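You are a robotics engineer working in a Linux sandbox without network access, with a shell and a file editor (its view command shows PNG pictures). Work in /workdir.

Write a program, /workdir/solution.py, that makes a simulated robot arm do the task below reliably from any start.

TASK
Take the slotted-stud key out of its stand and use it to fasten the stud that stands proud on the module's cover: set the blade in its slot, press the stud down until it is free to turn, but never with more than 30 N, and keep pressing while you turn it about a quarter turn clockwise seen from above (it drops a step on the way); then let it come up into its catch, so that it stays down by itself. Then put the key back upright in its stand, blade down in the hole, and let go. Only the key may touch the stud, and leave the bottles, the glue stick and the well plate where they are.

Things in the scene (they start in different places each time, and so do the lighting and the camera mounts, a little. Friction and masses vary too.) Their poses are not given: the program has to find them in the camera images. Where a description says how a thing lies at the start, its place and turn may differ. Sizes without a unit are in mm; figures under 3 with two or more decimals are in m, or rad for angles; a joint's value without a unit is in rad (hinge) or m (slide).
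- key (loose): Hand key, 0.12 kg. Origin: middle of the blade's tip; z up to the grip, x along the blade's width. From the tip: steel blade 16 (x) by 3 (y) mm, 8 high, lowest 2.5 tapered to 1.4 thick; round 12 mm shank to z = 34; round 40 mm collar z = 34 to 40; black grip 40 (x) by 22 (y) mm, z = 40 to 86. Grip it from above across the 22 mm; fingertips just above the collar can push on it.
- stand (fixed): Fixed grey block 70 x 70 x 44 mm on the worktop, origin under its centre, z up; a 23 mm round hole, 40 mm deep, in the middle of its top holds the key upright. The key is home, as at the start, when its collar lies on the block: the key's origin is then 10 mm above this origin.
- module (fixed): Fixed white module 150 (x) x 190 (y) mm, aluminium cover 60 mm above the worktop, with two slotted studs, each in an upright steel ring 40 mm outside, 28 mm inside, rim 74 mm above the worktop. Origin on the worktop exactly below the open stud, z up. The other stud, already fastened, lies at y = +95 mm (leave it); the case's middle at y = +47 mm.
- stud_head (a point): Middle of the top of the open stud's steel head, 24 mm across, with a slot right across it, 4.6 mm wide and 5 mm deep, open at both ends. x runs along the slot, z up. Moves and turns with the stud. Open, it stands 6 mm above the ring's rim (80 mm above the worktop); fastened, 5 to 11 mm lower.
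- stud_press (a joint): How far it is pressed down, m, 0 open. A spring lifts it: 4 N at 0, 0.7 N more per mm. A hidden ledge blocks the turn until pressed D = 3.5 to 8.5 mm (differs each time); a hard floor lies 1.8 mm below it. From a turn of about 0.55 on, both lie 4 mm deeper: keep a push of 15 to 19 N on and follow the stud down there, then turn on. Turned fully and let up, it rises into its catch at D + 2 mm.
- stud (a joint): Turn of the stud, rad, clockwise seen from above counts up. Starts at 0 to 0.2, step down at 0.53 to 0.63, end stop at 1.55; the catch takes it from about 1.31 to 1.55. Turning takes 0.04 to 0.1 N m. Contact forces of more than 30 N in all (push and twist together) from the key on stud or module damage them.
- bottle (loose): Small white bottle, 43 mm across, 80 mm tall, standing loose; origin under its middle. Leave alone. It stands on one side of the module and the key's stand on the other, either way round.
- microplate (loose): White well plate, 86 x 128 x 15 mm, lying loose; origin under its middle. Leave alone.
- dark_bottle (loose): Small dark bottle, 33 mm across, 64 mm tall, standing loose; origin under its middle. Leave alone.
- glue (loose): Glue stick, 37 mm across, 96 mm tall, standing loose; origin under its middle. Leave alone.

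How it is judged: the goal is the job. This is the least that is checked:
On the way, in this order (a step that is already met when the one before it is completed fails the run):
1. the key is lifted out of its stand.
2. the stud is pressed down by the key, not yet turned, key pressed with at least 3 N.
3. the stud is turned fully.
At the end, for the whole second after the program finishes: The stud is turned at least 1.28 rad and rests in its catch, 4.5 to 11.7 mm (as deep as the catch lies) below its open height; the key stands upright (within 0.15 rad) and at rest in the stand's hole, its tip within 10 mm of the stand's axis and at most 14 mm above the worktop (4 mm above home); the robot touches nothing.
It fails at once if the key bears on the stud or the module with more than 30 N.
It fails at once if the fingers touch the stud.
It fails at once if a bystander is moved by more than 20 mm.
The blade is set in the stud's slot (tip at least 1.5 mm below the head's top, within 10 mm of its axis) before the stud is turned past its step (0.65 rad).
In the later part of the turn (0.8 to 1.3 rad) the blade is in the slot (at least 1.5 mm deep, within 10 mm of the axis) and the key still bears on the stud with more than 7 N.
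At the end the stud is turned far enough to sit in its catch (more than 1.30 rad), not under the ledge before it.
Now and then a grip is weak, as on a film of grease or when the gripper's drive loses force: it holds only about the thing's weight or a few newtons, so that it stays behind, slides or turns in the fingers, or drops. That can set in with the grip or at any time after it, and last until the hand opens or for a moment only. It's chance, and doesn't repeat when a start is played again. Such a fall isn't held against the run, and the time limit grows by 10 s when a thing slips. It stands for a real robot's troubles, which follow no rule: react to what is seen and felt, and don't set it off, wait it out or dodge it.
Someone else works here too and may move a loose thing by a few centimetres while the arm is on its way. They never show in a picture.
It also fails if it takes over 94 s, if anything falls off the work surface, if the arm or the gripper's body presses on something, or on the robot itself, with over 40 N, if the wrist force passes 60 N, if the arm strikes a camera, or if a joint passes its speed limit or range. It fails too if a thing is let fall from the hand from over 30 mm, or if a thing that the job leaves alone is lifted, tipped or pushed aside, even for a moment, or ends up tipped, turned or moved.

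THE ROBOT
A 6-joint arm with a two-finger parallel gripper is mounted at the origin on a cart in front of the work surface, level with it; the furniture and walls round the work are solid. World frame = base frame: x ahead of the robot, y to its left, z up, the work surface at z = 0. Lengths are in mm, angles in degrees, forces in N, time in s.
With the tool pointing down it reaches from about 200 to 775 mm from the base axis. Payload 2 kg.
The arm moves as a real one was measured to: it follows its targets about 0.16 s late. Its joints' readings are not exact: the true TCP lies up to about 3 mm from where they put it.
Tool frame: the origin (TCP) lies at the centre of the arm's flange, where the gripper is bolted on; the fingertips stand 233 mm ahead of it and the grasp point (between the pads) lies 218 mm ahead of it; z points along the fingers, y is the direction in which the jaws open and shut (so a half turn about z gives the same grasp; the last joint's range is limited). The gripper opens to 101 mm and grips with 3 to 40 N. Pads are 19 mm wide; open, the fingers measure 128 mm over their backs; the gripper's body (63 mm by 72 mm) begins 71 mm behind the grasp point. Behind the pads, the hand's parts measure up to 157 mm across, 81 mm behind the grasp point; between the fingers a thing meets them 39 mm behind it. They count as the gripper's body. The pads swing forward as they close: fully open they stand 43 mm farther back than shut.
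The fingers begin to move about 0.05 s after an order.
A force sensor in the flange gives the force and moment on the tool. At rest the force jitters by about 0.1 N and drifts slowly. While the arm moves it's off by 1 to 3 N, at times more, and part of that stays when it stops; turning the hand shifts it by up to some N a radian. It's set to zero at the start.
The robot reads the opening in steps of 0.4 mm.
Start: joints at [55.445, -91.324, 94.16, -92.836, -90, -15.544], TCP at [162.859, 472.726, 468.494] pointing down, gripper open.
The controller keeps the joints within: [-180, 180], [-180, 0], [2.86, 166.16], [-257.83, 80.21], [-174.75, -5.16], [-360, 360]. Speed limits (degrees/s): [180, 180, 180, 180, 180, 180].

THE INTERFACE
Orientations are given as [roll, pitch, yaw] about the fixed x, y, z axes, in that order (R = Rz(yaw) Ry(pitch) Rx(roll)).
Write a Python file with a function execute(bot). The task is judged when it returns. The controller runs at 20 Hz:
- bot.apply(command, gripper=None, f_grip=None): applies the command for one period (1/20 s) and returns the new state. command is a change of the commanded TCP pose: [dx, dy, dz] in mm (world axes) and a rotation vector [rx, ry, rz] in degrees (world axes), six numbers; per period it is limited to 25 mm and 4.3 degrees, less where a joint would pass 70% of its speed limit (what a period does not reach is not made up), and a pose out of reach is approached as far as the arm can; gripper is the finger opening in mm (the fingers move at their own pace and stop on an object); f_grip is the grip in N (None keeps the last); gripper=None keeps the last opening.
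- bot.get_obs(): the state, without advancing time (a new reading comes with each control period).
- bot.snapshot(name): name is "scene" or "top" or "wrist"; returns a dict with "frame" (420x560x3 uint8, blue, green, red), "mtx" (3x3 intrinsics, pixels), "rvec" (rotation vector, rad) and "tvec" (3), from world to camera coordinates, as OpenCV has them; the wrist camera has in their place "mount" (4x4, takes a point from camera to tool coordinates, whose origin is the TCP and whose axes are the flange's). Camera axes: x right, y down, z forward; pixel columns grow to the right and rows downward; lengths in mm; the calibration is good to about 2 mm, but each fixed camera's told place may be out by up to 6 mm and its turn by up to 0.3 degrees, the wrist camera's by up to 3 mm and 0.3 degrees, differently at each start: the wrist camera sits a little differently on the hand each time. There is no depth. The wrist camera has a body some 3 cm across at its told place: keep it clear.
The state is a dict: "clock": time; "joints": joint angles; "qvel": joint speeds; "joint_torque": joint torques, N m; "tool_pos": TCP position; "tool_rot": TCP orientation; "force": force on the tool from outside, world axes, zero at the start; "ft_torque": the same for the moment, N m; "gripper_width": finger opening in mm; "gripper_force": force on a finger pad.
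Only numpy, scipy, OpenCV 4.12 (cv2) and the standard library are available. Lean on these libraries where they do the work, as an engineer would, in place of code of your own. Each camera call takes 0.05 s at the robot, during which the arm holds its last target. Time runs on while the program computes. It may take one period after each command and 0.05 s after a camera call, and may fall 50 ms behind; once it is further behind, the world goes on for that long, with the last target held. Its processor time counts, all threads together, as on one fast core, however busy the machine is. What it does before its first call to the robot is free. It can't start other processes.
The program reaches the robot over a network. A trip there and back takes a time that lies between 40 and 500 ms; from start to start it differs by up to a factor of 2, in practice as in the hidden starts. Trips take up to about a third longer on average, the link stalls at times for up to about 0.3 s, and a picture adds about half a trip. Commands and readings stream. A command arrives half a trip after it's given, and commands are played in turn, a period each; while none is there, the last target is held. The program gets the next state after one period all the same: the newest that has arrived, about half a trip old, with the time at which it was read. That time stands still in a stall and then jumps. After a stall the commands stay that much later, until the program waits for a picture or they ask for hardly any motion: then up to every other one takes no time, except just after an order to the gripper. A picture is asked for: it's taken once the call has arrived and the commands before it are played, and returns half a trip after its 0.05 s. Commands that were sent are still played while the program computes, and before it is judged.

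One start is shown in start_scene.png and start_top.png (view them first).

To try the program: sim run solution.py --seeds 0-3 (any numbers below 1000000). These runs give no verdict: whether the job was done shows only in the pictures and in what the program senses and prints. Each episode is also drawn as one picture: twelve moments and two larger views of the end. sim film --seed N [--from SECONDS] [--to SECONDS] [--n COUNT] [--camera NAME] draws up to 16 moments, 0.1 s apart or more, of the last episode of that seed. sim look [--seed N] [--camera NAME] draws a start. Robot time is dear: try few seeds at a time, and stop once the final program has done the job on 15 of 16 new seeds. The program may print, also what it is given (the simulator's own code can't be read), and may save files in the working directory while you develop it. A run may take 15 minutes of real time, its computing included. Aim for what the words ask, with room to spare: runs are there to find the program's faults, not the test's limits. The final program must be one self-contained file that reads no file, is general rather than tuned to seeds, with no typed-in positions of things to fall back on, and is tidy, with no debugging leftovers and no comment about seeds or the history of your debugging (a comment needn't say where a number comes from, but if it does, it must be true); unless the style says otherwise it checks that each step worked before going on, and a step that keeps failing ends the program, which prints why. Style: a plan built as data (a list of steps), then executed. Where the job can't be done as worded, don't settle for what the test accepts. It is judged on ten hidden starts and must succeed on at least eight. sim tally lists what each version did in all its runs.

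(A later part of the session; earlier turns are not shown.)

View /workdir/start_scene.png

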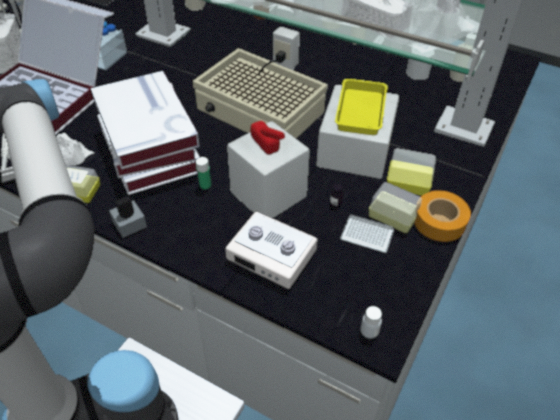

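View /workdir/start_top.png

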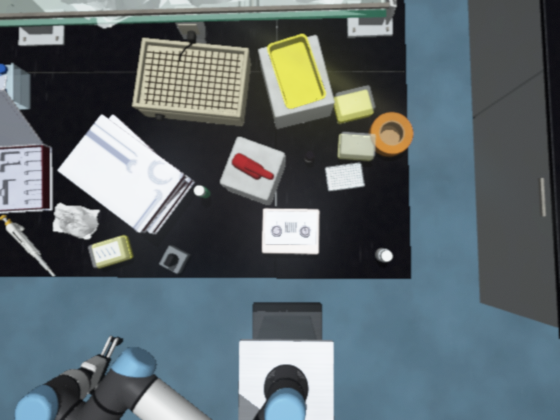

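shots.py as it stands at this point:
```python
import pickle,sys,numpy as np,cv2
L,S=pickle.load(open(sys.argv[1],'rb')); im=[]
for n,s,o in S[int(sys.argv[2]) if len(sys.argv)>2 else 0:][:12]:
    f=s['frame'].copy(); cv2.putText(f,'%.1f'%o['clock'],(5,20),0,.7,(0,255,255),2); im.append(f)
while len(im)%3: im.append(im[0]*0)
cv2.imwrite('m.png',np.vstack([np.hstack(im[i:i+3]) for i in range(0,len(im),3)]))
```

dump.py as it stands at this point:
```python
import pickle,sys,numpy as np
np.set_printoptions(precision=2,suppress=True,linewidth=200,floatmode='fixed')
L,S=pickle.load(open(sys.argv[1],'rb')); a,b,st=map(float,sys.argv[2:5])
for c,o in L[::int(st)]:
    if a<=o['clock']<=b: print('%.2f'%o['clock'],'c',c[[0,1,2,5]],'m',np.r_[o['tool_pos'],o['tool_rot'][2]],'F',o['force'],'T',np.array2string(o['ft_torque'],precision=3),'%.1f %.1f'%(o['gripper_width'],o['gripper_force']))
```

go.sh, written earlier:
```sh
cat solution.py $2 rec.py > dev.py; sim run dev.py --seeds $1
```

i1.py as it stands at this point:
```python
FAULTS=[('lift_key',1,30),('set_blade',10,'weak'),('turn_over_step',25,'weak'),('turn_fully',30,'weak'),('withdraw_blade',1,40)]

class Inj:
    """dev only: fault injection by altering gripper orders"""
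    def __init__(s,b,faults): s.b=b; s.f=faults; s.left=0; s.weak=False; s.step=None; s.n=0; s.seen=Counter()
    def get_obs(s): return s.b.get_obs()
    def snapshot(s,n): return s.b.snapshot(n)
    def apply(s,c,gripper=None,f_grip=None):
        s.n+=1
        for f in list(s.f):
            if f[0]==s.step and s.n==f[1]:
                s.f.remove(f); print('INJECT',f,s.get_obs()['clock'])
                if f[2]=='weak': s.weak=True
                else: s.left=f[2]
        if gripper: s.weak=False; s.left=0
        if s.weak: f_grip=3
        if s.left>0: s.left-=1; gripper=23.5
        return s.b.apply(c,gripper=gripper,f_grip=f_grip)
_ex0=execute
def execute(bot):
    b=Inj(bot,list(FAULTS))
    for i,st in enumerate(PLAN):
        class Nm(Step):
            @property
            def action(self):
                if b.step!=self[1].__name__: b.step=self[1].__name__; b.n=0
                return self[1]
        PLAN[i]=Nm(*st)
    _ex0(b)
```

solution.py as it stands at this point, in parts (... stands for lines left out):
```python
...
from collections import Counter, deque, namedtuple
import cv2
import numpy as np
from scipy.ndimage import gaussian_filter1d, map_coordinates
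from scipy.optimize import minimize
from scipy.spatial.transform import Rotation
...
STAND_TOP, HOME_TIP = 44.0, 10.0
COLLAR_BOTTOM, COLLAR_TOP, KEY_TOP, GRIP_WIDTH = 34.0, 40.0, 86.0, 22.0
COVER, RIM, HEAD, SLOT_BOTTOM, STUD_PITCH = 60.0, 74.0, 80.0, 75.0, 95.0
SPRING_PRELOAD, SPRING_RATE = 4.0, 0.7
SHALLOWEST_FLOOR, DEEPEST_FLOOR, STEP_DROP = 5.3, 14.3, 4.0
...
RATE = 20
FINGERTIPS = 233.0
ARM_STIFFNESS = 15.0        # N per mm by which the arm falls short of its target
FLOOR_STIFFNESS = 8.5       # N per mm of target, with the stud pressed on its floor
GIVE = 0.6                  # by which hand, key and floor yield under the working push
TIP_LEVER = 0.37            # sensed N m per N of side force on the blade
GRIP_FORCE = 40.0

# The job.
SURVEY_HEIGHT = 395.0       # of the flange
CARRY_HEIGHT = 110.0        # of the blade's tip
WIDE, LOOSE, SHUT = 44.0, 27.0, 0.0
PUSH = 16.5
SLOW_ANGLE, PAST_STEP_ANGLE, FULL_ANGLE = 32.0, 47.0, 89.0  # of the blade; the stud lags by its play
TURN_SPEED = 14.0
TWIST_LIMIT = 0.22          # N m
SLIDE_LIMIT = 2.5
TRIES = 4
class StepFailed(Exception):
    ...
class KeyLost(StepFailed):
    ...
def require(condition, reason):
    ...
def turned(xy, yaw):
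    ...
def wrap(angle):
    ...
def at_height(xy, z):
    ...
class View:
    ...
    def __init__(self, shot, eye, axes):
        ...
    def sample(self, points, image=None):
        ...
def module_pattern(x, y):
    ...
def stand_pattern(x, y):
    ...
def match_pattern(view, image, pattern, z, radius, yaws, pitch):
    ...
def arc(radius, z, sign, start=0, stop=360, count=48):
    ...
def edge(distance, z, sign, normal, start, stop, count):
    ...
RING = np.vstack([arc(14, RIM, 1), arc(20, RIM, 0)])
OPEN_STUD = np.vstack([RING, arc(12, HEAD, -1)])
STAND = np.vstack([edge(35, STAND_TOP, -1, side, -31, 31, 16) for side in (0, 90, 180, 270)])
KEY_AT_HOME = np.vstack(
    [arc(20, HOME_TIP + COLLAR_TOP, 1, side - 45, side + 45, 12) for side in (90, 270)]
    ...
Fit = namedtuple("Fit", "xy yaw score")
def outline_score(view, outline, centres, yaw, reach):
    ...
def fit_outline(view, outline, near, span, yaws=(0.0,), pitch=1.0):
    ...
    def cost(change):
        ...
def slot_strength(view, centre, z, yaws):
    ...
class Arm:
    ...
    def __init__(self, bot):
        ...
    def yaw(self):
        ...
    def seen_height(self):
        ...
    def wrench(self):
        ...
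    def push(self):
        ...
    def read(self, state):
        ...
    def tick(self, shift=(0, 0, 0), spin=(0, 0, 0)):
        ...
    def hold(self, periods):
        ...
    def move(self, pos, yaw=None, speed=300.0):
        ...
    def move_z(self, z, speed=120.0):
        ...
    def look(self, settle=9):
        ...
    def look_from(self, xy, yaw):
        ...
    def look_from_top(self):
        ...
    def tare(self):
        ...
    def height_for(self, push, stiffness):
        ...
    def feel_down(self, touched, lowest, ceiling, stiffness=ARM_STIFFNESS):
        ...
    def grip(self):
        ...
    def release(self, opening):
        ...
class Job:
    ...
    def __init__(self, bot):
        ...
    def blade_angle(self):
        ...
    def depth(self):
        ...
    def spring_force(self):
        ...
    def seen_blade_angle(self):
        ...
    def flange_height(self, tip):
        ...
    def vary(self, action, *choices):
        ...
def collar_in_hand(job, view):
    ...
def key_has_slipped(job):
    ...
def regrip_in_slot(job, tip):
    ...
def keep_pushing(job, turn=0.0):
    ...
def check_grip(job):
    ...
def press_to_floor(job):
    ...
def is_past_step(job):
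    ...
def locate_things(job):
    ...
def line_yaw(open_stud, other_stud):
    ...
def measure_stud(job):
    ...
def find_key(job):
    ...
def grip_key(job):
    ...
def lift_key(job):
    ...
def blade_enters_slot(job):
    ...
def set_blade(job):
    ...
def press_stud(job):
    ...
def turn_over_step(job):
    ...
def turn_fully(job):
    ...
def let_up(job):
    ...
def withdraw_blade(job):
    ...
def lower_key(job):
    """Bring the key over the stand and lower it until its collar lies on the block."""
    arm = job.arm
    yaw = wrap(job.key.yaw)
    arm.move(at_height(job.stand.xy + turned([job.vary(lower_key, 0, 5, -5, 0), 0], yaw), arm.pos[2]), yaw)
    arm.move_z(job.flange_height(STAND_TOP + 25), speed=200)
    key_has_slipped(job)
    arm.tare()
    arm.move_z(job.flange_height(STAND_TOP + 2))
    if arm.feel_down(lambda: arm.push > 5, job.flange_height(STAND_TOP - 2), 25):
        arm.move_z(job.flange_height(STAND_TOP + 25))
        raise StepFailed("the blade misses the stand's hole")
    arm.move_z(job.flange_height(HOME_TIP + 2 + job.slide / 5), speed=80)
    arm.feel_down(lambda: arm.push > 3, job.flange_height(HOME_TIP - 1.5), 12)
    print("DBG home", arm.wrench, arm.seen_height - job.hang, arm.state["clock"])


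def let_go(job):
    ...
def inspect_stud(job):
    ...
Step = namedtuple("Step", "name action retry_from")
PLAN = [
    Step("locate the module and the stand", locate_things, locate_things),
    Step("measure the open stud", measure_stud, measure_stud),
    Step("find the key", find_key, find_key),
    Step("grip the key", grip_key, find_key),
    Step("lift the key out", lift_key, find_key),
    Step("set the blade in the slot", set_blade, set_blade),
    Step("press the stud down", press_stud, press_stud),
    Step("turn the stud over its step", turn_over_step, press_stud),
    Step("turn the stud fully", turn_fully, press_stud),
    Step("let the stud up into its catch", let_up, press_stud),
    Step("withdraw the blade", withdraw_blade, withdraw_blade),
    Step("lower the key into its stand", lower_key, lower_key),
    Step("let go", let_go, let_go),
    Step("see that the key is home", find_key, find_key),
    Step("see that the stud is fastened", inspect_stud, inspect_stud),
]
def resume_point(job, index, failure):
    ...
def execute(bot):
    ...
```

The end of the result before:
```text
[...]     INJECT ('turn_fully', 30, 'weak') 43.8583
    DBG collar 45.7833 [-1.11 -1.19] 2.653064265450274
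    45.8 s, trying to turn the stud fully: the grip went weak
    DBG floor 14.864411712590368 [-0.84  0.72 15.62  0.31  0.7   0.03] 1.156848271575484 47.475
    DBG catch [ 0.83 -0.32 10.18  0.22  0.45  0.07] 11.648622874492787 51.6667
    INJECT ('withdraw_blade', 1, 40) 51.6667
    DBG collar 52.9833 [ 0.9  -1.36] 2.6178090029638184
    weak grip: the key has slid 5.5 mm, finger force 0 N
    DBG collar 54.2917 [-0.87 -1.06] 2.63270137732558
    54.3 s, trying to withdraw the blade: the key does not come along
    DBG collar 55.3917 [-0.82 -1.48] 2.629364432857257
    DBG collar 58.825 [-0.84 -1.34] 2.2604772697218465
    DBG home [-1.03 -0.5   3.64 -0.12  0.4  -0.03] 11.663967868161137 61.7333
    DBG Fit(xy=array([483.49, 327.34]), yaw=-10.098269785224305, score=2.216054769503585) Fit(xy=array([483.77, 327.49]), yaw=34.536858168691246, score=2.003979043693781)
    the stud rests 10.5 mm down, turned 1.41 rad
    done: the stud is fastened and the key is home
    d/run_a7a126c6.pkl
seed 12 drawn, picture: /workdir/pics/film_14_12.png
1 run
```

```bash
cd /workdir; sed -i 's/HOME_TIP + 2 + job.slide \/ 5/HOME_TIP + 3 + job.slide \/ 5/' solution.py
(echo "FAULTS=[('set_blade',15,2),('lower_key',95,4)]"; cat inj.py; cat <<'E'
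_ms=measure_stud
def _m2(job):
    _ms(job); job.module=job.module._replace(xy=job.module.xy+turned([0,-2.4],job.module.yaw-job.slot_angle))
PLAN[1]=Step('m',_m2,_m2)
E
) > i1.py; sh go.sh 16 i1.py
```

```text
seed 16: ran (24.51 s, 0.42 s of it while the program computed)
  peaks (forces smoothed over 0.04 s; joint_speed as a share of its limit): {'wrist_N': 11.13, 'joint_speed': 0.5}
  printed:
    DBG Fit(xy=array([528.,  -8.]), yaw=-10.0, score=0.9542659) Fit(xy=array([511., 346.]), yaw=15.0, score=0.9094041)
    DBG [array([525.58, -52.34]), array([536.44,  42.98])] -6.497212446305883 [ 0.9  -1.89] 10.0
    DBG Fit(xy=array([523.82, -51.69]), yaw=0.0, score=1.4826214191764133) 9.0
    DBG Fit(xy=array([523.15, -49.09]), yaw=0.0, score=1.4899896302493951) 9.0
    DBG Fit(xy=array([525.39, -47.91]), yaw=0.0, score=1.4816433193990397) 10.0
    DBG [525.26 -50.05   2.12   0.63] 0.09031388582817357 -6.724771399478736 10.0 8.2667
    DBG Fit(xy=array([513.24, 349.56]), yaw=12.143729952574354, score=2.189999881778867) Fit(xy=array([513.01, 349.63]), yaw=28.01022214777186, score=1.7384361995883078)
    DBG hang 271.47225617029824 21.0 36.710966796756566
    DBG collar 14.8333 [-1.51 -1.13] 2.2551846666465005
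    DBG collar 15.9917 [-1.55 -1.72] 1.84506945120234
    INJECT ('set_blade', 15, 2) 17.4333
    17.8 s, trying to set the blade in the slot: the key has left the fingers
    DBG Fit(xy=array([513.36, 349.36]), yaw=12.171009375071323, score=2.1639515669743314) Fit(xy=array([506.97, 343.1 ]), yaw=-47.68517980349105, score=0.2235601911464754)
    20.1 s, trying to find the key: the key does not stand in its stand
    DBG Fit(xy=array([513.36, 348.78]), yaw=12.171687449792888, score=2.0586751568032455) Fit(xy=array([519.82, 342.67]), yaw=59.92523314313897, score=0.25068717598591017)
    21.0 s, trying to find the key: the key does not stand in its stand
    DBG Fit(xy=array([513.86, 349.18]), yaw=12.052577971930674, score=2.1297707550373097) Fit(xy=array([515.7 , 358.59]), yaw=-8.63560317072595, score=0.3242240106121066)
    22.0 s, trying to find the key: the key does not stand in its stand
    DBG Fit(xy=array([512.78, 349.36]), yaw=12.214975990497289, score=2.1952590414610276) Fit(xy=array([505.93, 345.35]), yaw=-42.22748341995424, score=0.2811572372282027)
    23.1 s, trying to find the key: the key does not stand in its stand
    giving up: could not find the key
    d/run_0b052cf0.pkl
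seed 16 drawn, picture: /workdir/pics/film_15_16.png
1 run
```

```bash
cd /workdir; sim film --seed 16 --from 17.3 --to 24 --n 6 --camera top; python3 shots.py d/run_0b052cf0.pkl 9
```

View /workdir/pics/film_15_16.png

View /workdir/m.png

```text
picture: /workdir/pics/part_1_16.png
```

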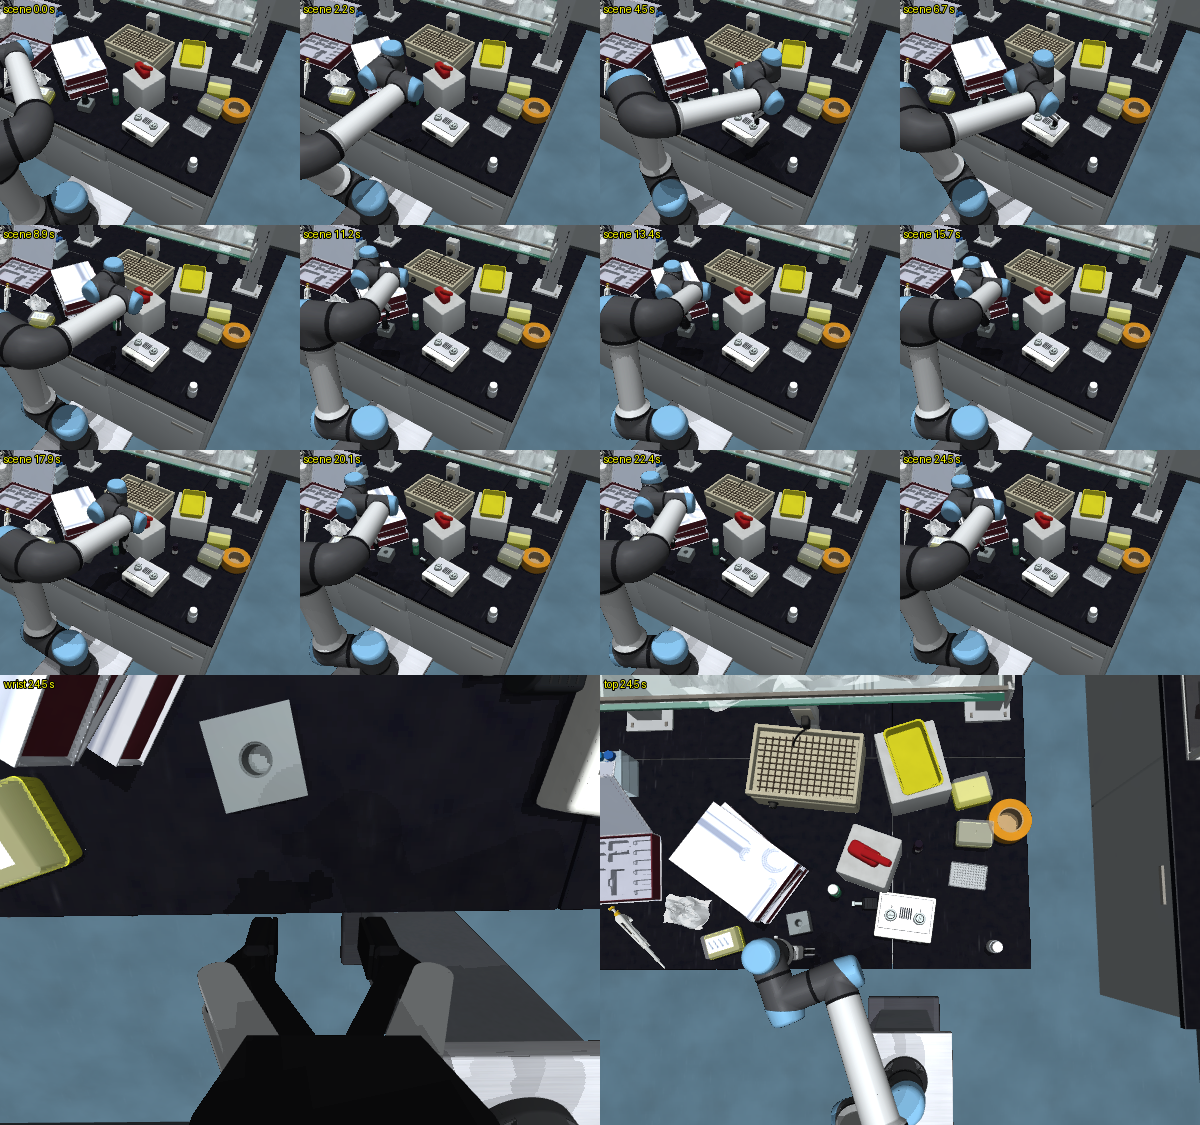

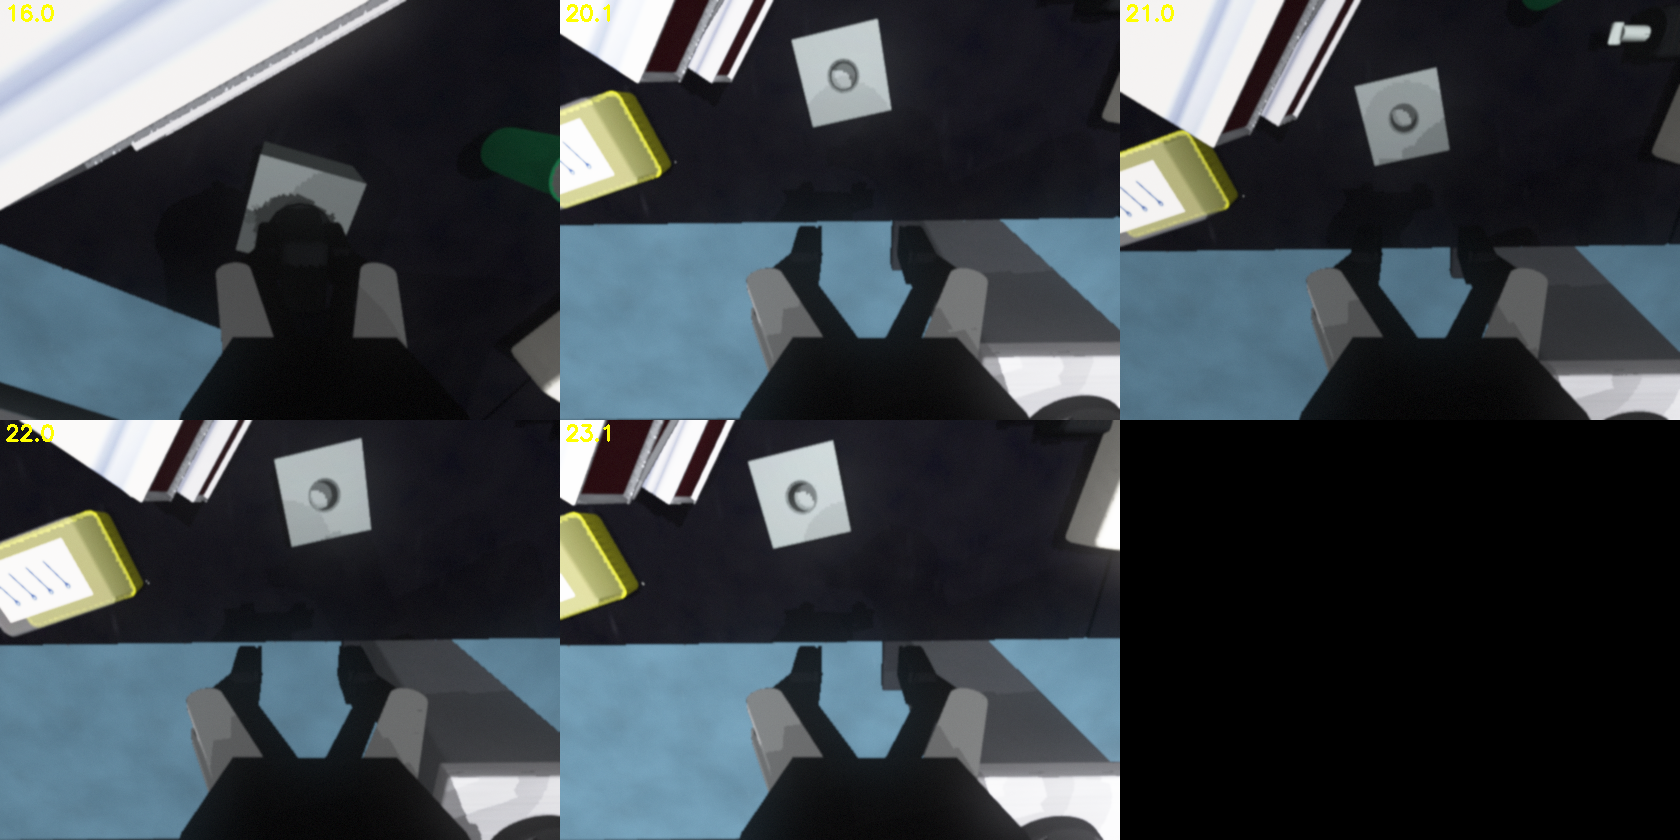

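```bash
cd /workdir; sed -i 's/WIDE, LOOSE, SHUT = 44.0/WIDE, LOOSE, SHUT = 38.0/' solution.py; sed -i "s/^FAULTS=.*/FAULTS=[('set_blade',15,1),('lower_key',95,4)]/; s/gripper=23.5/gripper=22.3/" i1.py; sh go.sh 16 i1.py | tail -n +9
```

```text
    DBG [525.26 -50.05   2.12   0.63] 0.07851995553994584 -6.6916063394321705 10.0 8.2667
    DBG Fit(xy=array([513.21, 349.78]), yaw=12.091251344426878, score=2.1861656903638647) Fit(xy=array([512.86, 349.87]), yaw=27.467553256329914, score=1.7539256796573297)
    DBG hang 271.4898387210921 21.0 36.966886381489985
    DBG collar 14.7083 [-1.54 -1.19] 2.2280913881564204
    DBG collar 15.6667 [-1.55 -1.72] 1.8170957420335627
    INJECT ('set_blade', 15, 1) 17.125
    DBG collar 18.8333 [ 1.47 -0.74] 1.9986263247122065
    weak grip: the key has slid 8.0 mm, finger force 36 N
    DBG set [0.16 1.38 5.57 0.48 0.13 0.  ] 20.2333
    DBG collar 21.65 [ 0.14 -0.42] 1.795270759901701
    DBG set [-0.37  0.86  5.47  0.37  0.23  0.02] 22.1583
    22.6 s, trying to set the blade in the slot: the blade misses the slot
    DBG collar 23.3083 [-0.05 -0.39] 1.959135891792257
    DBG set [-1.1   0.64  5.76  0.14  0.39 -0.01] 24.9667
    25.4 s, trying to set the blade in the slot: the blade misses the slot
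    DBG collar 26.1167 [-0.07 -0.39] 1.9622020067055221
    DBG set [ 1.78  3.44  5.81  1.48 -0.62  0.03] 27.75
    28.2 s, trying to set the blade in the slot: the blade misses the slot
    DBG collar 28.9083 [-0.05 -0.43] 1.9805958051396704
    DBG set [-1.19  0.72  5.97  0.37  0.33  0.01] 30.5167
    31.0 s, trying to set the blade in the slot: the blade misses the slot
    giving up: could not set the blade in the slot
    d/run_5a62d2b9.pkl
seed 16 drawn, picture: /workdir/pics/film_16_16.png
1 run
```

```bash
cd /workdir; python3 dump.py d/run_5a62d2b9.pkl 16.9 28.2 3;  python3 -c "
import pickle,cv2,numpy as np
L,S=pickle.load(open('d/run_5a62d2b9.pkl','rb')); im=[]
for n,s,o in S[8:20]:
    f=cv2.resize((255*(s['frame'][140:320,200:380]/255.)**.6).astype('u1'),None,fx=2.3,fy=2.3,interpolation=cv2.INTER_CUBIC); cv2.putText(f,'%.1f'%o['clock'],(5,20),0,.7,(0,0,255),2); im.append(f)
cv2.imwrite('m.png',np.vstack([np.hstack(im[i:i+4]) for i in (0,4,8)]))"
```

View /workdir/m.png

```text
16.92 c [515.89 245.59 381.49  16.02] m [513.01 344.09 380.49  26.83] F [-2.22  1.99 -0.99] T [ 0.220  0.084 -0.061] 21.0 36.8
17.07 c [517.19 200.90 381.49  11.11] m [513.90 320.92 381.25  24.29] F [-1.91  2.25 -0.63] T [ 0.226  0.110 -0.060] 21.0 36.8
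17.22 c [518.49 156.21 381.49   6.21] m [515.28 285.03 381.45  20.37] F [-2.58  1.98 -0.30] T [ 0.103  0.121 -0.090] 21.0 36.8
17.38 c [519.80 111.52 381.49   1.30] m [516.80 239.07 381.54  15.33] F [-1.70  2.00  0.81] T [ 0.073  0.113 -0.088] 21.0 36.8
17.52 c [521.10  66.83 381.49  -3.61] m [518.13 194.56 381.54  10.45] F [-1.59  1.92 -0.60] T [ 0.127  0.083 -0.097] 21.4 30.9
17.67 c [522.40  22.14 381.49  -8.51] m [519.36 152.42 381.51   5.81] F [-0.67  3.09 -0.84] T [ 0.077  0.135 -0.108] 21.0 36.2
17.82 c [523.64 -20.43 381.49 -13.19] m [520.72 105.31 381.47   0.64] F [-2.89  3.64 -0.01] T [ 0.100  0.134 -0.116] 21.0 36.2
17.98 c [524.38 -45.96 381.49 -15.99] m [522.02  60.69 381.44  -4.27] F [-4.23  1.94 -0.48] T [ 0.093  0.151 -0.114] 21.0 36.2
18.12 c [524.57 -52.35 379.49 -16.69] m [523.32  16.18 381.42  -9.17] F [-2.81  2.03 -1.81] T [ 0.071  0.145 -0.127] 21.0 36.2
18.27 c [524.57 -52.35 373.49 -16.69] m [524.22 -22.09 381.40 -13.37] F [-1.94  1.53 -1.61] T [-0.034  0.132 -0.111] 21.0 36.2
18.42 c [524.57 -52.35 373.49 -16.69] m [524.55 -43.68 381.30 -15.74] F [-2.62  1.88  0.56] T [-0.043  0.151 -0.131] 21.0 36.2
18.57 c [524.57 -52.35 373.49 -16.69] m [524.58 -51.03 376.93 -16.55] F [-2.51  2.28 -0.63] T [ 0.067  0.160 -0.111] 21.0 36.2
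18.87 c [524.57 -52.35 373.49 -16.69] m [524.56 -52.32 373.50 -16.69] F [-3.23  2.74 -0.86] T [ 0.112  0.163 -0.097] 21.0 36.2
19.03 c [524.57 -52.35 372.16 -16.69] m [524.56 -52.35 373.42 -16.69] F [-3.47  2.95 -0.74] T [ 0.116  0.158 -0.116] 21.0 36.2
19.17 c [524.57 -52.35 362.86 -16.69] m [524.57 -52.35 373.11 -16.69] F [-3.39  2.82 -0.65] T [ 0.130  0.153 -0.130] 21.0 36.2
19.32 c [524.57 -52.35 361.10 -16.69] m [524.57 -52.35 367.44 -16.69] F [-3.52  2.91 -0.58] T [ 0.118  0.158 -0.117] 21.0 36.2
19.48 c [524.57 -52.35 359.36 -16.69] m [524.57 -52.35 362.30 -16.69] F [-3.43  3.08 -0.56] T [ 0.121  0.162 -0.138] 21.0 36.2
19.62 c [524.57 -52.35 357.20 -16.69] m [524.56 -52.35 360.52 -16.69] F [-3.19  2.83 -0.36] T [ 0.134  0.147 -0.116] 21.0 36.2
19.78 c [524.57 -52.35 356.33 -16.69] m [524.60 -52.29 358.42 -16.69] F [-3.13  3.79  3.50] T [ 0.542  0.218 -0.111] 21.0 36.8
19.93 c [524.57 -52.35 356.33 -16.69] m [524.59 -52.27 357.11 -16.69] F [-3.28  3.83  4.46] T [ 0.568  0.266 -0.107] 21.0 36.9
20.08 c [524.57 -52.35 356.33 -16.69] m [524.59 -52.26 356.71 -16.69] F [-3.04  4.24  4.66] T [ 0.581  0.287 -0.126] 21.0 37.0
20.39 c [524.57 -52.35 356.33 -16.69] m [524.59 -52.27 356.64 -16.69] F [-3.30  4.16  4.78] T [ 0.580  0.308 -0.113] 21.0 37.0
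20.53 c [524.57 -52.35 356.33 -16.69] m [524.59 -52.26 356.64 -16.69] F [-3.15  4.13  4.94] T [ 0.560  0.323 -0.115] 21.0 37.0
20.69 c [524.57 -52.35 356.33 -16.69] m [524.56 -52.33 356.42 -16.69] F [-2.93  2.93  0.95] T [ 0.104  0.150 -0.123] 27.0 0.0
20.84 c [524.57 -52.35 356.33 -16.69] m [524.56 -52.35 356.33 -16.69] F [-2.99  2.95  0.68] T [ 0.107  0.148 -0.106] 27.0 0.0
20.98 c [524.57 -52.35 350.97 -16.69] m [524.57 -52.35 356.31 -16.69] F [-2.94  2.66  0.83] T [ 0.087  0.151 -0.124] 27.0 0.0
21.13 c [524.57 -52.35 348.29 -16.69] m [524.58 -52.36 354.01 -16.69] F [-3.29  2.94  0.87] T [ 0.116  0.167 -0.127] 27.0 0.0
21.29 c [524.57 -52.35 348.29 -16.69] m [524.61 -52.27 349.69 -16.69] F [-3.33  3.92  3.61] T [ 0.534  0.169 -0.119] 21.0 35.8
21.43 c [524.57 -52.35 348.29 -16.69] m [524.59 -52.29 348.78 -16.69] F [-4.08  3.45  4.16] T [ 0.461  0.351 -0.121] 21.0 35.7
21.76 c [524.57 -52.35 348.29 -16.69] m [524.58 -52.28 348.57 -16.69] F [-3.84  3.59  4.50] T [ 0.487  0.400 -0.117] 21.0 35.7
21.91 c [524.57 -52.35 348.29 -16.69] m [524.58 -52.28 348.57 -16.69] F [-4.15  3.65  4.50] T [ 0.477  0.386 -0.110] 21.0 35.7
22.21 c [524.57 -52.35 349.30 -16.69] m [524.58 -52.28 348.57 -16.69] F [-4.14  3.52  4.60] T [ 0.502  0.392 -0.110] 21.0 35.7
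22.35 c [524.57 -52.35 358.37 -16.69] m [524.57 -52.29 349.06 -16.69] F [-4.06  3.63  3.79] T [ 0.479  0.338 -0.097] 21.0 35.7
22.51 c [524.57 -52.35 370.47 -16.69] m [524.55 -52.33 354.39 -16.69] F [-3.69  1.97 -1.48] T [ 0.133  0.137 -0.122] 21.0 35.1
22.65 c [525.00 -50.91 373.49 -16.69] m [524.62 -52.37 364.63 -16.69] F [-3.95  2.83 -1.46] T [ 0.123  0.137 -0.113] 21.0 35.1
22.80 c [525.00 -50.91 373.49 -16.69] m [524.74 -51.89 371.52 -16.69] F [-3.26  3.07 -0.84] T [ 0.115  0.118 -0.119] 21.0 35.1
22.95 c [525.00 -50.91 373.49 -16.69] m [524.94 -51.10 373.10 -16.69] F [-3.69  2.81 -1.32] T [ 0.139  0.141 -0.116] 21.0 35.1
23.10 c [525.00 -50.91 373.49 -16.69] m [524.99 -50.94 373.35 -16.69] F [-3.40  2.67 -1.43] T [ 0.125  0.133 -0.124] 21.0 35.1
23.41 c [525.00 -50.91 373.49 -16.69] m [524.99 -50.91 373.39 -16.69] F [-3.44  2.50 -1.31] T [ 0.125  0.156 -0.118] 21.0 35.1
23.57 c [525.00 -50.91 371.09 -16.69] m [524.99 -50.91 373.39 -16.69] F [-3.33  2.63 -1.44] T [ 0.117  0.142 -0.131] 21.0 35.1
23.71 c [525.00 -50.91 361.49 -16.69] m [525.00 -50.91 372.52 -16.69] F [-3.04  2.14 -0.63] T [ 0.108  0.158 -0.112] 21.0 35.1
23.86 c [525.00 -50.91 354.29 -16.69] m [525.02 -50.92 366.72 -16.69] F [-2.94  3.05 -0.87] T [ 0.109  0.137 -0.094] 21.0 35.1
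24.02 c [525.00 -50.91 353.06 -16.69] m [525.00 -50.91 357.90 -16.69] F [-3.28  1.89 -0.29] T [ 0.106  0.187 -0.139] 21.0 35.1
24.17 c [525.00 -50.91 351.32 -16.69] m [524.99 -50.91 354.02 -16.69] F [-3.33  2.45  0.04] T [ 0.062  0.182 -0.123] 21.0 35.1
24.31 c [525.00 -50.91 349.16 -16.69] m [524.99 -50.92 352.33 -16.69] F [-3.21  2.85  0.02] T [ 0.095  0.163 -0.099] 21.0 35.1
24.47 c [525.00 -50.91 348.29 -16.69] m [525.01 -50.91 350.27 -16.69] F [-4.32  3.00  3.24] T [ 0.221  0.399 -0.118] 21.0 35.5
24.60 c [525.00 -50.91 348.29 -16.69] m [525.00 -50.90 349.13 -16.69] F [-4.63  3.07  4.00] T [ 0.235  0.488 -0.105] 21.0 35.6
24.76 c [525.00 -50.91 348.29 -16.69] m [524.99 -50.90 348.64 -16.69] F [-4.40  3.44  4.41] T [ 0.269  0.533 -0.105] 21.0 35.6
25.12 c [525.00 -50.91 354.34 -16.69] m [524.98 -50.89 348.66 -16.69] F [-4.32  3.36  4.27] T [ 0.241  0.524 -0.121] 21.0 35.7
25.27 c [525.00 -50.91 367.44 -16.69] m [524.97 -50.91 352.13 -16.69] F [-4.18  2.88 -1.99] T [ 0.101  0.170 -0.097] 21.0 35.1
25.43 c [525.00 -50.91 373.49 -16.69] m [525.04 -50.93 362.25 -16.69] F [-4.38  2.26 -1.77] T [ 0.112  0.159 -0.109] 21.0 35.1
25.57 c [524.14 -53.79 373.49 -16.69] m [524.92 -51.32 370.61 -16.69] F [-3.38  3.07 -1.35] T [ 0.179  0.138 -0.113] 21.0 35.1
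25.72 c [524.14 -53.79 373.49 -16.69] m [524.33 -53.16 372.89 -16.69] F [-3.17  2.69 -0.98] T [ 0.125  0.144 -0.113] 21.0 35.1
25.88 c [524.14 -53.79 373.49 -16.69] m [524.17 -53.70 373.34 -16.69] F [-3.14  3.12 -1.44] T [ 0.130  0.150 -0.121] 21.0 35.1
26.17 c [524.14 -53.79 373.49 -16.69] m [524.13 -53.78 373.39 -16.69] F [-3.20  2.92 -1.28] T [ 0.131  0.142 -0.112] 21.0 35.1
26.28 c [524.14 -53.79 372.69 -16.69] m [524.13 -53.78 373.39 -16.69] F [-3.26  2.97 -1.35] T [ 0.134  0.141 -0.130] 21.0 35.1
26.46 c [524.14 -53.79 365.49 -16.69] m [524.13 -53.79 373.39 -16.69] F [-3.23  3.02 -1.54] T [ 0.130  0.128 -0.130] 21.0 35.1
26.61 c [524.14 -53.79 355.89 -16.69] m [524.15 -53.79 371.97 -16.69] F [-3.55  3.22 -0.91] T [ 0.114  0.152 -0.131] 21.0 35.1
26.75 c [524.14 -53.79 353.35 -16.69] m [524.16 -53.80 365.73 -16.69] F [-2.00  2.54 -0.48] T [ 0.102  0.142 -0.106] 21.0 35.1
26.92 c [524.14 -53.79 352.05 -16.69] m [524.14 -53.79 356.90 -16.69] F [-2.73  2.66 -1.08] T [ 0.117  0.143 -0.122] 21.0 35.1
27.07 c [524.14 -53.79 349.73 -16.69] m [524.16 -53.75 353.97 -16.69] F [-3.98  3.67  4.03] T [ 0.462  0.369 -0.132] 21.0 35.5
27.22 c [524.14 -53.79 348.43 -16.69] m [524.16 -53.71 352.26 -16.69] F [-4.16  3.72  5.25] T [ 0.584  0.391 -0.093] 21.0 35.7
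27.37 c [524.14 -53.79 348.29 -16.69] m [524.16 -53.70 350.30 -16.69] F [-4.45  3.94  6.29] T [ 0.610  0.445 -0.123] 21.0 35.8
27.52 c [524.14 -53.79 348.29 -16.69] m [524.18 -53.67 349.11 -16.68] F [0.24 8.59 3.57] T [ 2.126 -0.919 -0.109] 21.0 36.1
27.85 c [524.14 -53.79 351.31 -16.69] m [524.25 -53.48 348.65 -16.67] F [-1.49  6.58  4.32] T [ 1.607 -0.490 -0.090] 21.0 36.2
27.99 c [524.14 -53.79 363.41 -16.69] m [524.24 -53.48 349.98 -16.67] F [-1.67  6.83  2.40] T [ 1.558 -0.634 -0.098] 21.0 36.1
28.14 c [524.14 -53.79 372.48 -16.69] m [524.16 -53.68 357.16 -16.68] F [-3.07  2.13 -1.88] T [ 0.099  0.164 -0.113] 21.0 35.3
```

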